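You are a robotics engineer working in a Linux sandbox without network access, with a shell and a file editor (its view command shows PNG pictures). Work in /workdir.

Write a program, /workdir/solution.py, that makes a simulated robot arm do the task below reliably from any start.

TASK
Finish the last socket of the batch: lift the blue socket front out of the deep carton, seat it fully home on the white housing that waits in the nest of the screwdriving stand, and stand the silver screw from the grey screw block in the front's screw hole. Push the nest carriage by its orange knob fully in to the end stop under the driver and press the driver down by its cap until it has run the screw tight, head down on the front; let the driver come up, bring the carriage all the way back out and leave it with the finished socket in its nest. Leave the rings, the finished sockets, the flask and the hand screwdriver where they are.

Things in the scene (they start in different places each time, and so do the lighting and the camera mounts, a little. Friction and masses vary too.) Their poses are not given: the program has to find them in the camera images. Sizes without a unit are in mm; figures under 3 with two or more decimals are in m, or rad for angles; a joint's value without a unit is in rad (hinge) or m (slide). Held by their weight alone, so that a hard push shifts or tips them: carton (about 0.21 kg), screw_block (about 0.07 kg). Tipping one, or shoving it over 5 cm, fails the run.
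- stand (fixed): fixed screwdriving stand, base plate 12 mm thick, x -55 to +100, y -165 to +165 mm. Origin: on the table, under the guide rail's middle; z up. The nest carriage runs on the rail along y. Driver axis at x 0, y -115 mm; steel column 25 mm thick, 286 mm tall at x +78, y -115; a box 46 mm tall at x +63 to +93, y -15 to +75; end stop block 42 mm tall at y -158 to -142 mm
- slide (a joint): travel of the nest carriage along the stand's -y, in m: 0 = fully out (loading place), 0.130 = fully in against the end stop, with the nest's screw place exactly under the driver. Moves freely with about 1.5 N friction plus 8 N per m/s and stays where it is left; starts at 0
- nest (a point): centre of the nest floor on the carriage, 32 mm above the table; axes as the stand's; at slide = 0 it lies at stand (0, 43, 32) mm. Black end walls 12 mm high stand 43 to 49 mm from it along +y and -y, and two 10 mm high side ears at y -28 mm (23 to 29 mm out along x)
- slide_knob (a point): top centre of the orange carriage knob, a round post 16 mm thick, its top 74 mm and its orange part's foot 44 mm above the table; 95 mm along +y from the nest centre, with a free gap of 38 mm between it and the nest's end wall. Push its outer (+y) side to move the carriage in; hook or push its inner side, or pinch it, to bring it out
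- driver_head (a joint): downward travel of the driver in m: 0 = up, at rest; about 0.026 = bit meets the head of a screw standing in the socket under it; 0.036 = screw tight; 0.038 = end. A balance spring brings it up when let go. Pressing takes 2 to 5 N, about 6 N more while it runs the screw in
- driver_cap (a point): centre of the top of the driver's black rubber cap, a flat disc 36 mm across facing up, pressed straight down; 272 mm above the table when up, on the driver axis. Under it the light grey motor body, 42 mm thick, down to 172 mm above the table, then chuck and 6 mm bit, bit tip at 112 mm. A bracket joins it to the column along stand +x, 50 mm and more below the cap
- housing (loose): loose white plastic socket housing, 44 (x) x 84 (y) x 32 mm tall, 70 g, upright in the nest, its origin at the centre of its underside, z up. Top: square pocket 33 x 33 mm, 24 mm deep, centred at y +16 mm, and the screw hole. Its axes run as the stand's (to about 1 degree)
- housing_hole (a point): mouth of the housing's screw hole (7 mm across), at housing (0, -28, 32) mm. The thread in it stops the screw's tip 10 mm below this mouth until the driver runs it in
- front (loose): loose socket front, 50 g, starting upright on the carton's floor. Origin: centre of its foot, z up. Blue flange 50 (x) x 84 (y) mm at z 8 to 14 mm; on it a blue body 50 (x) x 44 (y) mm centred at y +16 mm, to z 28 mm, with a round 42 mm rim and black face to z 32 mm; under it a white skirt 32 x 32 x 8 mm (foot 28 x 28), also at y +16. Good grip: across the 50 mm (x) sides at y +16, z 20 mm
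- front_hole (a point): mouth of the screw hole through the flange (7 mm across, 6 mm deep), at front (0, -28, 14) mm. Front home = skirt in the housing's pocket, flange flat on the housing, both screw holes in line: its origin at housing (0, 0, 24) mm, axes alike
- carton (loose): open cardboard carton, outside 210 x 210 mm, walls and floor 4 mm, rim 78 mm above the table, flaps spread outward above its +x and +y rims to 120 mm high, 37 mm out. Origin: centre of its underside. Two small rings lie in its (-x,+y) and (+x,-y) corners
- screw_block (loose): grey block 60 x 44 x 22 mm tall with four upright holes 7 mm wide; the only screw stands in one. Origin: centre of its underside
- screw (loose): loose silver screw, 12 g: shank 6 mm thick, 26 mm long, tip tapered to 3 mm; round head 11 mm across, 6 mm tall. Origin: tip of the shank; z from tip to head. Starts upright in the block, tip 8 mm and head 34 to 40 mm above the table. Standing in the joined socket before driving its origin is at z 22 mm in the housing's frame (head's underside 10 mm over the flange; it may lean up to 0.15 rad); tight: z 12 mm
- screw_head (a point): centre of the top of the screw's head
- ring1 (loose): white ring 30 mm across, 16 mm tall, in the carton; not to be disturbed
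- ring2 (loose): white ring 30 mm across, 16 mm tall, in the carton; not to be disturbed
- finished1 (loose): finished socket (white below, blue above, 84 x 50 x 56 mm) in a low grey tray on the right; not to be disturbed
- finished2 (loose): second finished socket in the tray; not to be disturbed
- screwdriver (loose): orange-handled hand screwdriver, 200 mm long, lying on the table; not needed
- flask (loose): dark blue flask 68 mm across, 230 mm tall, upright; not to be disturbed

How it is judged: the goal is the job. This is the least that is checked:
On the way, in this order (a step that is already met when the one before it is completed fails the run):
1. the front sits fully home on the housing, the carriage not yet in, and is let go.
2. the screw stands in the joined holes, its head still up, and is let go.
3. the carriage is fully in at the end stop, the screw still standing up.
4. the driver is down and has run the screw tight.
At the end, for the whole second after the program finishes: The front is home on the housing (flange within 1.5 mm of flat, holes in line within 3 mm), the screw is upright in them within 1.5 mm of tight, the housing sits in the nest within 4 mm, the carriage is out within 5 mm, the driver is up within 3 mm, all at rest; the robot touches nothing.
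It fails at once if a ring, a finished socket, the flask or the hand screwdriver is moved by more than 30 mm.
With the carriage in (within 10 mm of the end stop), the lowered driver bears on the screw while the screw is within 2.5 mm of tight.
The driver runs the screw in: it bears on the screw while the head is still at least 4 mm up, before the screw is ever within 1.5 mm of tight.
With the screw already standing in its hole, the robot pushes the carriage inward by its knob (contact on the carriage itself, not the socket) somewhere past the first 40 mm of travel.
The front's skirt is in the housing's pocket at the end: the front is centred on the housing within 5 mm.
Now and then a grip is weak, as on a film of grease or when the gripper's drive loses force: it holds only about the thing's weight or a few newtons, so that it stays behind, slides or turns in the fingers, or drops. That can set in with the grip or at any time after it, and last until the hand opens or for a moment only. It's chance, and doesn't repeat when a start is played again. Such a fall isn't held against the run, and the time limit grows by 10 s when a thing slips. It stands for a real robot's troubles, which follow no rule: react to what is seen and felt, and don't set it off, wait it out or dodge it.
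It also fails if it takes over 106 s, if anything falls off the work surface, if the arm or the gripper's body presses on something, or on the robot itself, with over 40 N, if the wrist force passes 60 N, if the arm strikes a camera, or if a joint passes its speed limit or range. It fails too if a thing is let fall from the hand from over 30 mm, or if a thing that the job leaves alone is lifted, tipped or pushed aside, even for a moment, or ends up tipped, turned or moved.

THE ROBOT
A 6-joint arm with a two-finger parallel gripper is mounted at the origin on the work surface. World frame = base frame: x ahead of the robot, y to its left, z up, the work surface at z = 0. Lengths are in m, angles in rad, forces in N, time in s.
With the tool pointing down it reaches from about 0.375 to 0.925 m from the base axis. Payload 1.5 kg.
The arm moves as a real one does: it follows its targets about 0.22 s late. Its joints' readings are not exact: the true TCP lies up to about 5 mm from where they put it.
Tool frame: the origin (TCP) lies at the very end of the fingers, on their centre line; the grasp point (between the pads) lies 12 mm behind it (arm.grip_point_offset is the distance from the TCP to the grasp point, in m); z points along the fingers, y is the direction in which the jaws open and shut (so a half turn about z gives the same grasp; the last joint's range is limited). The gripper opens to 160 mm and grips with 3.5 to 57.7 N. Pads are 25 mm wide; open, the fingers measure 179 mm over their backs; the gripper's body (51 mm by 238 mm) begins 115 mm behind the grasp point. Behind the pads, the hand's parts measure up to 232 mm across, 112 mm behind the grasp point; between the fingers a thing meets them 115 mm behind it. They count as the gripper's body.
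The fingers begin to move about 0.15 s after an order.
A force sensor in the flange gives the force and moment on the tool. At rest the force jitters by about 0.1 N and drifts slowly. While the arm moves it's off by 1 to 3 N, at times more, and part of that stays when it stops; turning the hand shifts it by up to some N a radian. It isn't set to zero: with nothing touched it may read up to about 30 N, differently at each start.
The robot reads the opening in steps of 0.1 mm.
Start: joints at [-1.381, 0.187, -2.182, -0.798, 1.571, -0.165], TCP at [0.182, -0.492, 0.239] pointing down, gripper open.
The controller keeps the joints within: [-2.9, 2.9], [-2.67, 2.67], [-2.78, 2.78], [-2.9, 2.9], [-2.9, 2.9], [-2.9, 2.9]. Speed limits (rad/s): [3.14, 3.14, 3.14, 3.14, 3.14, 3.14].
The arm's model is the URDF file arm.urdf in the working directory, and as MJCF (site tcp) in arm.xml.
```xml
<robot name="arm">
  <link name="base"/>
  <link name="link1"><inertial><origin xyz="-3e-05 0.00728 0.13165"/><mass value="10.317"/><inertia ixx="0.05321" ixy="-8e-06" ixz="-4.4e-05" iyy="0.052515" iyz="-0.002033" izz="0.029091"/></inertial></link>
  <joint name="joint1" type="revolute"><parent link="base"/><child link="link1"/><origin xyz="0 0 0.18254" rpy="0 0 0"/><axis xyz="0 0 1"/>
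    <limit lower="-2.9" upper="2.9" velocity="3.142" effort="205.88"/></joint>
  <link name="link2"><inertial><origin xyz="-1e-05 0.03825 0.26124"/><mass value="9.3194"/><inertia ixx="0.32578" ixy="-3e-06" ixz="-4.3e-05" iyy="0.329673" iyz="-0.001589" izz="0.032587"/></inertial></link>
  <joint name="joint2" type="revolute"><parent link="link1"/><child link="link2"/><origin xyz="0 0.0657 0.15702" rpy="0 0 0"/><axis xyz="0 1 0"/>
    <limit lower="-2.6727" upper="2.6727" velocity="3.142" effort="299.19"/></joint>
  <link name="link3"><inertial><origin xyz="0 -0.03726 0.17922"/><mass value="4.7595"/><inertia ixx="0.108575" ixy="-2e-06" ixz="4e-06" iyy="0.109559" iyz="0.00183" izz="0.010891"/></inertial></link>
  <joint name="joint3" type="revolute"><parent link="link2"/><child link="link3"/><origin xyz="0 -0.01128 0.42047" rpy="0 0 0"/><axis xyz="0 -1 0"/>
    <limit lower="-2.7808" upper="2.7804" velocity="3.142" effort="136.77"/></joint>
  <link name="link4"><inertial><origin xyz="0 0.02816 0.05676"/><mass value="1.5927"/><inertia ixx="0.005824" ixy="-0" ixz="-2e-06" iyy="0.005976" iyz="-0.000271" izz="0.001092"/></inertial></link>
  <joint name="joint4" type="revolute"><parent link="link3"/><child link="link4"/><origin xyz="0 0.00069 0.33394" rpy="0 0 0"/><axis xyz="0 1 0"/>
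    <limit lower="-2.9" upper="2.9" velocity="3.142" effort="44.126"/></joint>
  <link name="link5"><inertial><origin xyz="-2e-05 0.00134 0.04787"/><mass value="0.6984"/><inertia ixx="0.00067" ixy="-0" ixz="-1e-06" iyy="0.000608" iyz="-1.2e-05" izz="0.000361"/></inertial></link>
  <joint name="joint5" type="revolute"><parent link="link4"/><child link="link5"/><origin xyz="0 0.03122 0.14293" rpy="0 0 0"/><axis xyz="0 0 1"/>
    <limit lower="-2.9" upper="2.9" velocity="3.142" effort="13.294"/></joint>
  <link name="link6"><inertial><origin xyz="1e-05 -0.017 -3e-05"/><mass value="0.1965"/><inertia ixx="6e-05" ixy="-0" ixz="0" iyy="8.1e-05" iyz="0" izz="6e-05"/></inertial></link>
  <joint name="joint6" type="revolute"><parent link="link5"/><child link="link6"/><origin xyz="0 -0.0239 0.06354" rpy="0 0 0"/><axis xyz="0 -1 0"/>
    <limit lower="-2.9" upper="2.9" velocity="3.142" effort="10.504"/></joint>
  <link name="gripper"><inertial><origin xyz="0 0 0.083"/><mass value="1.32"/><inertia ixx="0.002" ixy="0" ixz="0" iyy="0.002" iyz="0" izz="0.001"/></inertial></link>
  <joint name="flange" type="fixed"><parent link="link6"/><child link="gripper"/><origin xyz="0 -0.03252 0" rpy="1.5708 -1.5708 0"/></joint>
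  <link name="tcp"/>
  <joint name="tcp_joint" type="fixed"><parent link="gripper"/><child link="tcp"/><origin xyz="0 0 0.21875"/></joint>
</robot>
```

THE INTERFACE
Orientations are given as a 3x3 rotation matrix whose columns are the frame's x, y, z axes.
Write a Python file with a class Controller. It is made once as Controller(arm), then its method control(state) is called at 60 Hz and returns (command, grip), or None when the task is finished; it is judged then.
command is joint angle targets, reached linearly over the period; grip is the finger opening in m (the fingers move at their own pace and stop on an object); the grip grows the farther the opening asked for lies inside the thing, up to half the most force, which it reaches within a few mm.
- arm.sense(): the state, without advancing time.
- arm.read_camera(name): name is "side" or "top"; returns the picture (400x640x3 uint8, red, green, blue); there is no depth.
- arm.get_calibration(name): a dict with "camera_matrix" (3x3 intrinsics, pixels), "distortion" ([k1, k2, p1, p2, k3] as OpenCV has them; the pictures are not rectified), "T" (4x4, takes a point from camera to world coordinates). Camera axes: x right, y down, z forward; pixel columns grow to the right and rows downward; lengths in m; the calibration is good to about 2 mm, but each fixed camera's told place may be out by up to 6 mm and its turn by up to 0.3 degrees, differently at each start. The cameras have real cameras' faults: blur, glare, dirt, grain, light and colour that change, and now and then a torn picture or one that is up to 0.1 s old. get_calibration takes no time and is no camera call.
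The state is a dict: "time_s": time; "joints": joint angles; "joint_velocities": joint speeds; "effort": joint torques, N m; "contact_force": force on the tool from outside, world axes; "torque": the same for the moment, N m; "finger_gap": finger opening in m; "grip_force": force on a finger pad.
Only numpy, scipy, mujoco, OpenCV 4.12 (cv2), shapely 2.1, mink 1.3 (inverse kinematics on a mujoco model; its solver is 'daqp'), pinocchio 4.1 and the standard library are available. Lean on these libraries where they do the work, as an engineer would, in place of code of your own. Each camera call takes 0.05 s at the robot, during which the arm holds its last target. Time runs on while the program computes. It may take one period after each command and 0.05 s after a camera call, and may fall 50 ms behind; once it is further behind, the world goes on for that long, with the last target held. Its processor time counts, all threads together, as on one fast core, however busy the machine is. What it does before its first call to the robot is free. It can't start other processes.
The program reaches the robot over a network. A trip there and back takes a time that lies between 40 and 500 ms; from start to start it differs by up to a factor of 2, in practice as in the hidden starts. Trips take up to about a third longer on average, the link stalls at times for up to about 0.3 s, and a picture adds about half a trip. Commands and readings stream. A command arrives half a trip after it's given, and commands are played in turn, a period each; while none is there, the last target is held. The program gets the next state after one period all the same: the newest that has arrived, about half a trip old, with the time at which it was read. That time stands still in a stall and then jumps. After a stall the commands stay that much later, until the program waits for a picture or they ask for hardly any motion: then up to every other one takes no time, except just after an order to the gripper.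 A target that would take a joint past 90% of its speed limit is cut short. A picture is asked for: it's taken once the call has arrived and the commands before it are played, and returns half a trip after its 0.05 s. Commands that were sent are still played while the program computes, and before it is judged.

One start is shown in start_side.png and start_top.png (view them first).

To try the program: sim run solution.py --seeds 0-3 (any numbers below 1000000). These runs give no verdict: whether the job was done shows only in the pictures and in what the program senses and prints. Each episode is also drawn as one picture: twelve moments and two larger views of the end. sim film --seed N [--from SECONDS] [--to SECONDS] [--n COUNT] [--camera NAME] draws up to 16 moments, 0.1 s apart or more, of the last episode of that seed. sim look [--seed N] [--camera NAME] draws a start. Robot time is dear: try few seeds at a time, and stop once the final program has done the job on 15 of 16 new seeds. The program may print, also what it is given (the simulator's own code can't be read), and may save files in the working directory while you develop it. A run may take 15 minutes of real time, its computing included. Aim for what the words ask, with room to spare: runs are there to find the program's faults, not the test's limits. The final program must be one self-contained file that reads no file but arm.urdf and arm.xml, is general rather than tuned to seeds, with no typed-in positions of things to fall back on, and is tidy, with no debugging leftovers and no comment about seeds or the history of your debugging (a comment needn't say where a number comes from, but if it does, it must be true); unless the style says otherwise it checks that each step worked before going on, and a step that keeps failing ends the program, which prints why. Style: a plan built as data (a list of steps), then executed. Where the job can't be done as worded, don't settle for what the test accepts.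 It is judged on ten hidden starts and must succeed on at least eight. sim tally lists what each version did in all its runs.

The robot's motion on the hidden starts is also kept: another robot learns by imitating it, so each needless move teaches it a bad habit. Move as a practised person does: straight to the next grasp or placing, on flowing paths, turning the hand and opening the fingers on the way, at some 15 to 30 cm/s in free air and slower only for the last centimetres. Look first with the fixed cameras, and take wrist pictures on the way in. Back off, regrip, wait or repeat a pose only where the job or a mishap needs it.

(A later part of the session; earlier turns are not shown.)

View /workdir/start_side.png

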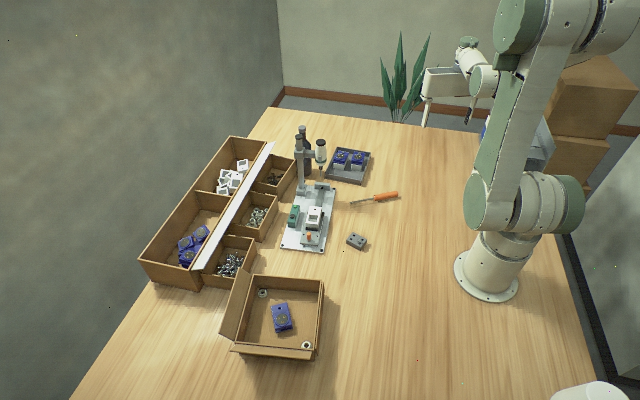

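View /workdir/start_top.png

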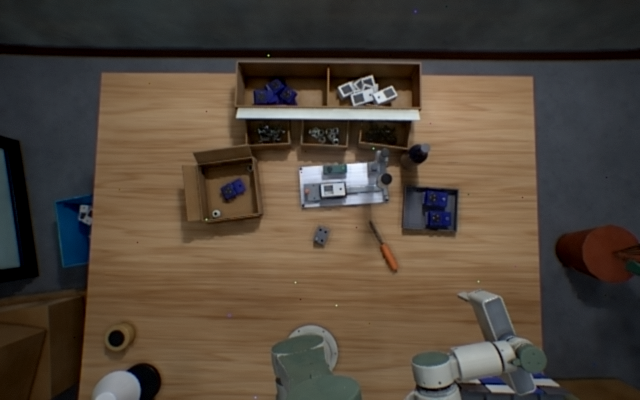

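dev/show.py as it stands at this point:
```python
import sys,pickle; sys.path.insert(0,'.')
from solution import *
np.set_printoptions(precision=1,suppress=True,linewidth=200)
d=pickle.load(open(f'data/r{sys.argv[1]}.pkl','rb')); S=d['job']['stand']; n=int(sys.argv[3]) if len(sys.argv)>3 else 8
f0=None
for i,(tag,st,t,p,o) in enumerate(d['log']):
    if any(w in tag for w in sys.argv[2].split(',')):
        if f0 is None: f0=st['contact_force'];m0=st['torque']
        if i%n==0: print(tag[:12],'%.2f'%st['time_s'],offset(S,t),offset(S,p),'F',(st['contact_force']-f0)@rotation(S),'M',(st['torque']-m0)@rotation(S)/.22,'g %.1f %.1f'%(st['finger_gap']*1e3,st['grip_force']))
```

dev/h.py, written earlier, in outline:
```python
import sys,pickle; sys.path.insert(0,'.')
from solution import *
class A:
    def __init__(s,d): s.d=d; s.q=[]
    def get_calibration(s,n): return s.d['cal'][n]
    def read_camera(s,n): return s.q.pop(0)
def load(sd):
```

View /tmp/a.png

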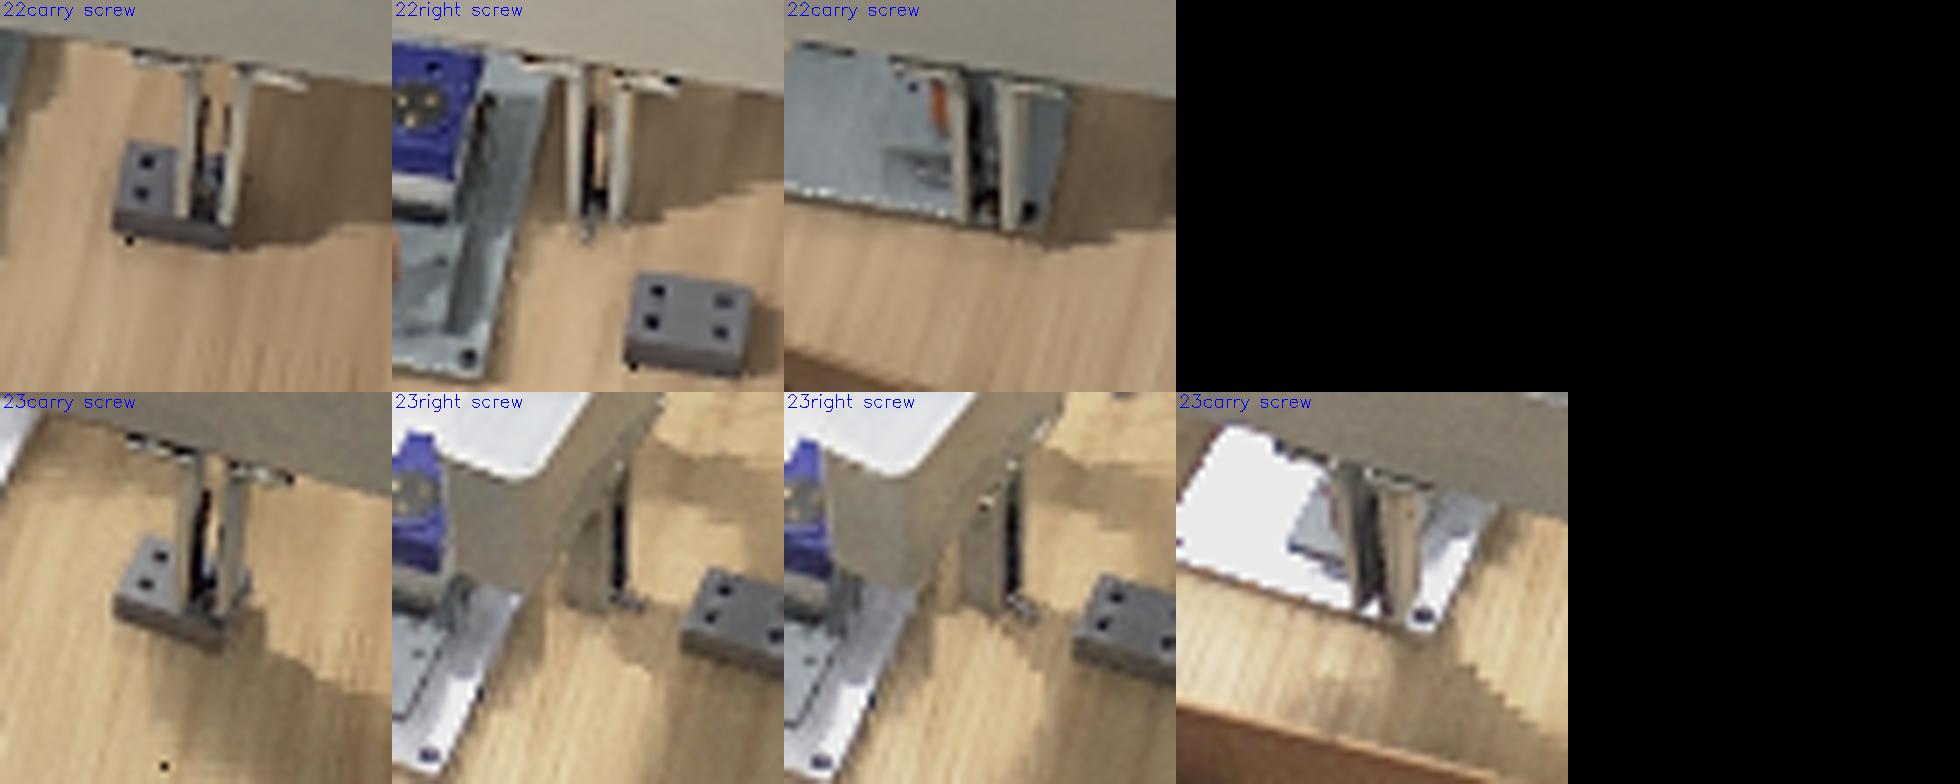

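```bash
cd /workdir && python dev/show.py 22 'stand screw,feel' 8; python dev/show.py 23 'right' 10 | tail -24; python - <<'E'
import sys; sys.path.insert(0,'dev')
from h import *
d,a,e=load(22); S=e.find_stand(); row=[]
for tag,n,pic,st,k in d['pics'][-2:]:
    c=e.top if n=='top' else e.side
    u=np.int32(c.project(place(S,(-20,45,40)))); row.append(cv2.resize(pic[u[1]-50:u[1]+50,u[0]-50:u[0]+50,::-1],None,fx=8,fy=8,interpolation=cv2.INTER_CUBIC))
cv2.imwrite('/tmp/a.png',np.hstack(row))
E
```

View /tmp/a.png

```text
stand screw 39.62 [ 0.2 10.9 98.6] [ -1.5  13.9 110. ] F [ 0.2  0.5 -0.8] M [ 0.2 -0.   0. ] g 9.6 28.8
stand screw 39.75 [ 0.2 10.9 97.6] [ -1.2  12.7 102.4] F [ 0.7  0.3 -0.4] M [ 0.3 -0.   0.1] g 9.6 28.8
stand screw 39.88 [ 0.2 10.9 96.7] [-0.4 12.  99.8] F [ 0.2 -0.7  0.1] M [ 0.3 -0.   0.1] g 9.6 28.8
stand screw 40.02 [ 0.2 10.9 95.9] [ 0.4 11.3 99.1] F [ 0.  -0.4  0.7] M [0.3 0.1 0.1] g 9.6 28.8
stand screw 40.14 [ 0.2 10.9 95.1] [ 0.5 11.1 98.2] F [ 0.5 -0.1  0.7] M [0.3 0.1 0.1] g 9.6 28.8
stand screw 40.27 [ 0.2 10.9 94.1] [ 0.6 10.9 97.3] F [0.7 0.  0.4] M [0.3 0.  0.1] g 9.6 28.9
stand screw 40.42 [ 0.2 10.9 93.7] [ 0.7 10.7 96.3] F [ 0.9 -0.3  1. ] M [0.4 0.1 0.1] g 9.6 28.8
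stand screw 40.55 [ 0.2 10.9 92.8] [ 0.7 10.7 95.5] F [0.8 0.1 0.6] M [0.3 0.1 0.1] g 9.6 28.9
stand screw 40.67 [ 0.2 10.9 91.8] [ 0.6 10.7 95. ] F [ 0.9 -0.2  0.5] M [ 0.2 -0.   0.1] g 9.6 28.9
stand screw 40.83 [ 0.2 10.9 91. ] [ 0.4 10.8 94.2] F [ 0.9 -0.6  0. ] M [ 0.3 -0.   0. ] g 9.6 28.8
stand screw 40.94 [ 0.2 10.9 90.2] [ 0.3 10.8 93.5] F [ 0.9 -0.3  0.4] M [0.3 0.  0.1] g 9.6 28.8
stand screw 41.09 [ 0.2 10.9 89.3] [ 0.2 10.8 92.4] F [0.6 0.  0.3] M [0.4 0.  0. ] g 9.6 28.9
stand screw 41.23 [ 0.2 10.9 88.4] [ 0.2 10.9 91.6] F [0.2 0.  1. ] M [0.3 0.1 0.1] g 9.6 28.9
stand screw 41.35 [ 0.2 10.9 87.6] [ 0.2 10.9 90.8] F [ 0.5 -0.4  0.8] M [0.3 0.1 0.1] g 9.6 28.9
stand screw 41.48 [ 0.2 10.9 86.7] [ 0.3 10.9 90. ] F [0.5 0.2 0.3] M [0.3 0.  0.1] g 9.6 28.9
stand screw 41.62 [ 0.2 10.9 85.9] [ 0.2 10.9 89.1] F [ 1.2 -0.3  0.7] M [0.4 0.1 0.1] g 9.6 28.8
stand screw 41.75 [ 0.2 10.9 85. ] [ 0.2 10.9 88.2] F [ 0.4 -0.2  0.8] M [0.3 0.  0.1] g 9.6 28.9
stand screw 41.88 [ 0.2 10.9 84.1] [ 0.2 10.9 87.3] F [ 0.7 -0.1  1. ] M [0.3 0.  0.1] g 9.6 28.9
stand screw 42.02 [ 0.2 10.9 83.3] [ 0.2 10.9 86.5] F [ 0.9 -0.2  0.4] M [ 0.3 -0.   0.1] g 9.6 28.9
stand screw 42.14 [ 0.2 10.9 82.5] [ 0.2 10.9 85.7] F [0.8 0.2 0.3] M [0.3 0.  0. ] g 9.6 28.8
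stand screw 42.28 [ 0.2 10.9 81.8] [ 0.2 10.9 84.7] F [ 0.6 -0.3  0.1] M [0.3 0.  0. ] g 9.6 28.8
stand screw 42.42 [ 0.2 10.9 80.9] [ 0.2 10.9 83.9] F [ 0.9 -0.6  0.7] M [0.4 0.  0.1] g 9.6 28.8
stand screw 42.56 [ 0.2 10.9 79.9] [ 0.2 10.9 83. ] F [0.5 0.2 0.4] M [0.3 0.  0.1] g 9.6 28.9
stand screw 42.69 [ 0.2 10.9 79.1] [ 0.3 10.9 82.2] F [0.7 0.1 0.6] M [ 0.3 -0.   0. ] g 9.6 28.8
stand screw 42.80 [ 0.2 10.9 78.3] [ 0.2 10.8 81.5] F [0.2 0.5 1. ] M [0.3 0.1 0.1] g 9.6 28.8
stand screw 42.95 [ 0.2 10.9 77.4] [ 0.2 10.9 80.5] F [ 0.5 -0.6  0.6] M [0.3 0.  0.1] g 9.6 28.9
stand screw 43.08 [ 0.2 10.9 76.5] [ 0.2 10.9 79.6] F [ 0.9 -0.2 -0.1] M [ 0.3 -0.   0.1] g 9.6 28.9
stand screw 43.22 [ 0.2 10.9 76. ] [ 0.2 10.9 78.8] F [ 1.  -0.2 -0.1] M [ 0.2 -0.1  0.1] g 9.6 28.8
stand screw 43.36 [ 0.2 10.9 76. ] [ 0.2 10.9 77.9] F [ 0.8 -0.3  0.5] M [ 0.3 -0.   0.1] g 9.6 28.9
stand screw 43.48 [ 0.2 10.9 76. ] [ 0.2 10.9 77. ] F [ 1.  -0.5  0.5] M [0.3 0.  0.1] g 9.6 28.8
feel for scr 43.62 [ 0.2 10.9 76. ] [ 0.1 10.9 76.2] F [ 0.6 -0.1  0.6] M [0.3 0.1 0.1] g 9.6 28.8
feel for scr 43.76 [ 0.2 10.9 76. ] [ 0.2 10.9 76.1] F [0.9 0.2 1. ] M [0.3 0.1 0. ] g 9.6 28.9
feel for scr 43.86 [ 0.2 10.9 76. ] [ 0.3 10.9 76.1] F [0.5 0.3 0.8] M [0.4 0.1 0.1] g 9.6 28.9
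feel for scr 44.02 [ 0.2 10.9 79.6] [ 0.3 10.8 76.1] F [ 0.7 -0.1  0.7] M [0.4 0.  0.1] g 20.2 0.0
feel for scr 44.16 [ 0.2 10.9 82. ] [ 0.3 10.8 76.1] F [1.  0.4 0.5] M [0.4 0.  0. ] g 25.7 0.0
feel for scr 44.29 [ 0.2 10.9 82. ] [ 0.1 10.9 76.2] F [ 0.5 -0.2  0.3] M [ 0.3 -0.   0.1] g 26.0 0.0
feel for scr 44.42 [ 0.2 10.9 82. ] [ 0.1 11.  79.4] F [ 0.7 -0.2  0.3] M [ 0.3 -0.   0.1] g 26.0 0.0
feel for scr 44.56 [ 0.2 10.9 82. ] [ 0.1 11.  81.5] F [ 0.5 -0.2 -0.1] M [ 0.3 -0.   0.1] g 26.0 0.0
feel for scr 44.68 [ 0.2 10.9 82. ] [-0.1 11.  81.6] F [ 0.3 -0.1 -0.2] M [ 0.2 -0.   0.1] g 26.0 0.0
feel for scr 44.79 [ 0.2 10.9 82. ] [-0.2 11.  81.6] F [ 0.5 -0.1  0.2] M [ 0.3 -0.   0.1] g 26.0 0.0
feel for scr 44.92 [ 0.2 10.9 82. ] [-0.  11.  81.7] F [0.1 0.  0. ] M [ 0.2 -0.   0.1] g 9.3 0.0
feel for scr 45.09 [ 0.2 10.9 82. ] [ 0.1 10.9 81.9] F [0.4 0.3 0.5] M [0.3 0.  0.1] g 3.1 0.1
feel for scr 45.23 [ 0.2 10.9 82. ] [ 0.2 10.9 82. ] F [0.2 0.2 0.3] M [ 0.3 -0.   0.1] g 3.0 0.1
right screw 43.15 [-30.  201.   10.2] [-32.1 197.2 104.9] F [-5.5 -3.3  1.2] M [ 0.6 -0.2 -2.8] g 9.6 28.8
right screw 43.32 [-30. 201.   5.] [-30.1 199.6  76.8] F [-5.2 -4.4 -0.1] M [ 0.5 -0.4 -2.8] g 9.6 28.8
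right screw 43.47 [-30. 201.   5.] [-32.1 199.4  41.3] F [-3.5 -4.3 -1.1] M [ 0.4 -0.3 -2.8] g 9.6 28.8
right screw 43.64 [-30. 201.   5.] [-33.  199.3  14.7] F [-5.6 -3.4 -0.1] M [ 0.4 -0.3 -2.8] g 9.6 28.9
right screw 43.81 [-30. 201.   5.] [-30.8 200.2   7.3] F [-5.8 -4.6 -0.3] M [ 0.4 -0.4 -2.8] g 9.6 28.9
right screw 43.98 [-30. 201.   5.] [-29.6 201.    6.5] F [-6.1 -3.6  0.8] M [ 0.4 -0.3 -2.9] g 10.2 11.1
right screw 44.15 [-30.  200.9   5. ] [-29.7 201.1   5.8] F [-5.7 -4.4  0.6] M [ 0.4 -0.3 -2.9] g 10.2 11.0
right screw 44.31 [-30.  198.3   5. ] [-29.9 201.1   5.3] F [-5.7 -4.7  0.3] M [ 0.5 -0.3 -2.8] g 10.2 11.0
right screw 44.48 [-30.  194.9   5. ] [-29.9 201.    5.1] F [-5.8 -4.5 -0. ] M [ 0.4 -0.3 -2.8] g 10.2 11.0
right screw 44.64 [-30.  191.6   5.2] [-29.5 200.7   5.4] F [-5.9 -3.6 -0.1] M [ 0.5 -0.4 -2.8] g 10.2 11.0
right screw 44.82 [-30.  189.3   7.3] [-29.9 198.3   5. ] F [-4.8 -0.6 -0. ] M [ 3.8 -0.7 -2.9] g 10.2 11.0
right screw 44.98 [-30.  188.4  10.5] [-30.  198.    5.3] F [-4.8  5.   1.2] M [10.  -1.1 -2.9] g 10.2 11.0
right screw 45.15 [-30.  187.1  13.6] [-29.8 197.5   7.1] F [-4.8  7.5  0.7] M [13.7 -0.9 -3. ] g 10.2 11.0
right screw 45.31 [-30.  185.5  16.6] [-29.5 195.1   9.9] F [-5.3  4.2  2.1] M [ 9.4 -0.4 -3.1] g 10.2 11.1
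right screw 45.47 [-30.  183.6  19.3] [-29.  192.6  13. ] F [-5.8  3.8  2.3] M [ 8.9 -0.8 -3. ] g 10.2 11.2
right screw 45.58 [-30.  181.4  21.8] [-28.9 190.8  15. ] F [-5.6  2.4  2.6] M [ 7.5 -0.7 -3. ] g 10.2 11.2
right screw 45.82 [-30. 179.  24.] [-29.  186.8  18.8] F [-4.6  1.8  2.5] M [ 5.6 -0.5 -3.1] g 10.2 11.1
right screw 45.98 [-30.  176.2  25.9] [-29.3 184.3  20.4] F [-5.6  0.8  2.8] M [ 5.7 -0.8 -2.9] g 10.2 11.1
right screw 46.12 [-30.  173.3  27.5] [-29.6 181.4  22. ] F [-5.7  0.3  3.8] M [ 4.8 -0.6 -3. ] g 10.2 11.1
right screw 46.32 [-30.  170.2  28.7] [-30.3 177.6  23.9] F [-5.7 -0.7  1.1] M [ 3.2 -0.7 -3. ] g 10.2 11.0
right screw 46.48 [-30.  167.   29.6] [-30.8 174.5  25.3] F [-5.4 -1.8 -0.1] M [ 2.2 -0.5 -2.9] g 10.2 10.9
right screw 46.64 [-30.  164.2  30.5] [-30.5 172.4  27.1] F [-5.8 -2.2 -0.4] M [ 2.2 -0.3 -3. ] g 10.2 10.9
right screw 46.82 [-30.  164.   30.5] [-30.2 169.4  28.6] F [-5.3 -1.8 -0.2] M [ 2.2 -0.3 -3. ] g 10.2 10.9
right screw 46.98 [-30.  164.   30.5] [-30.1 166.7  29.6] F [-5.5 -1.6 -0.6] M [ 2.5 -0.3 -2.9] g 10.2 10.8
stand 0.8172562122344971 0.7754752039909363 [-1.8  4.   0. ] 0.0
```

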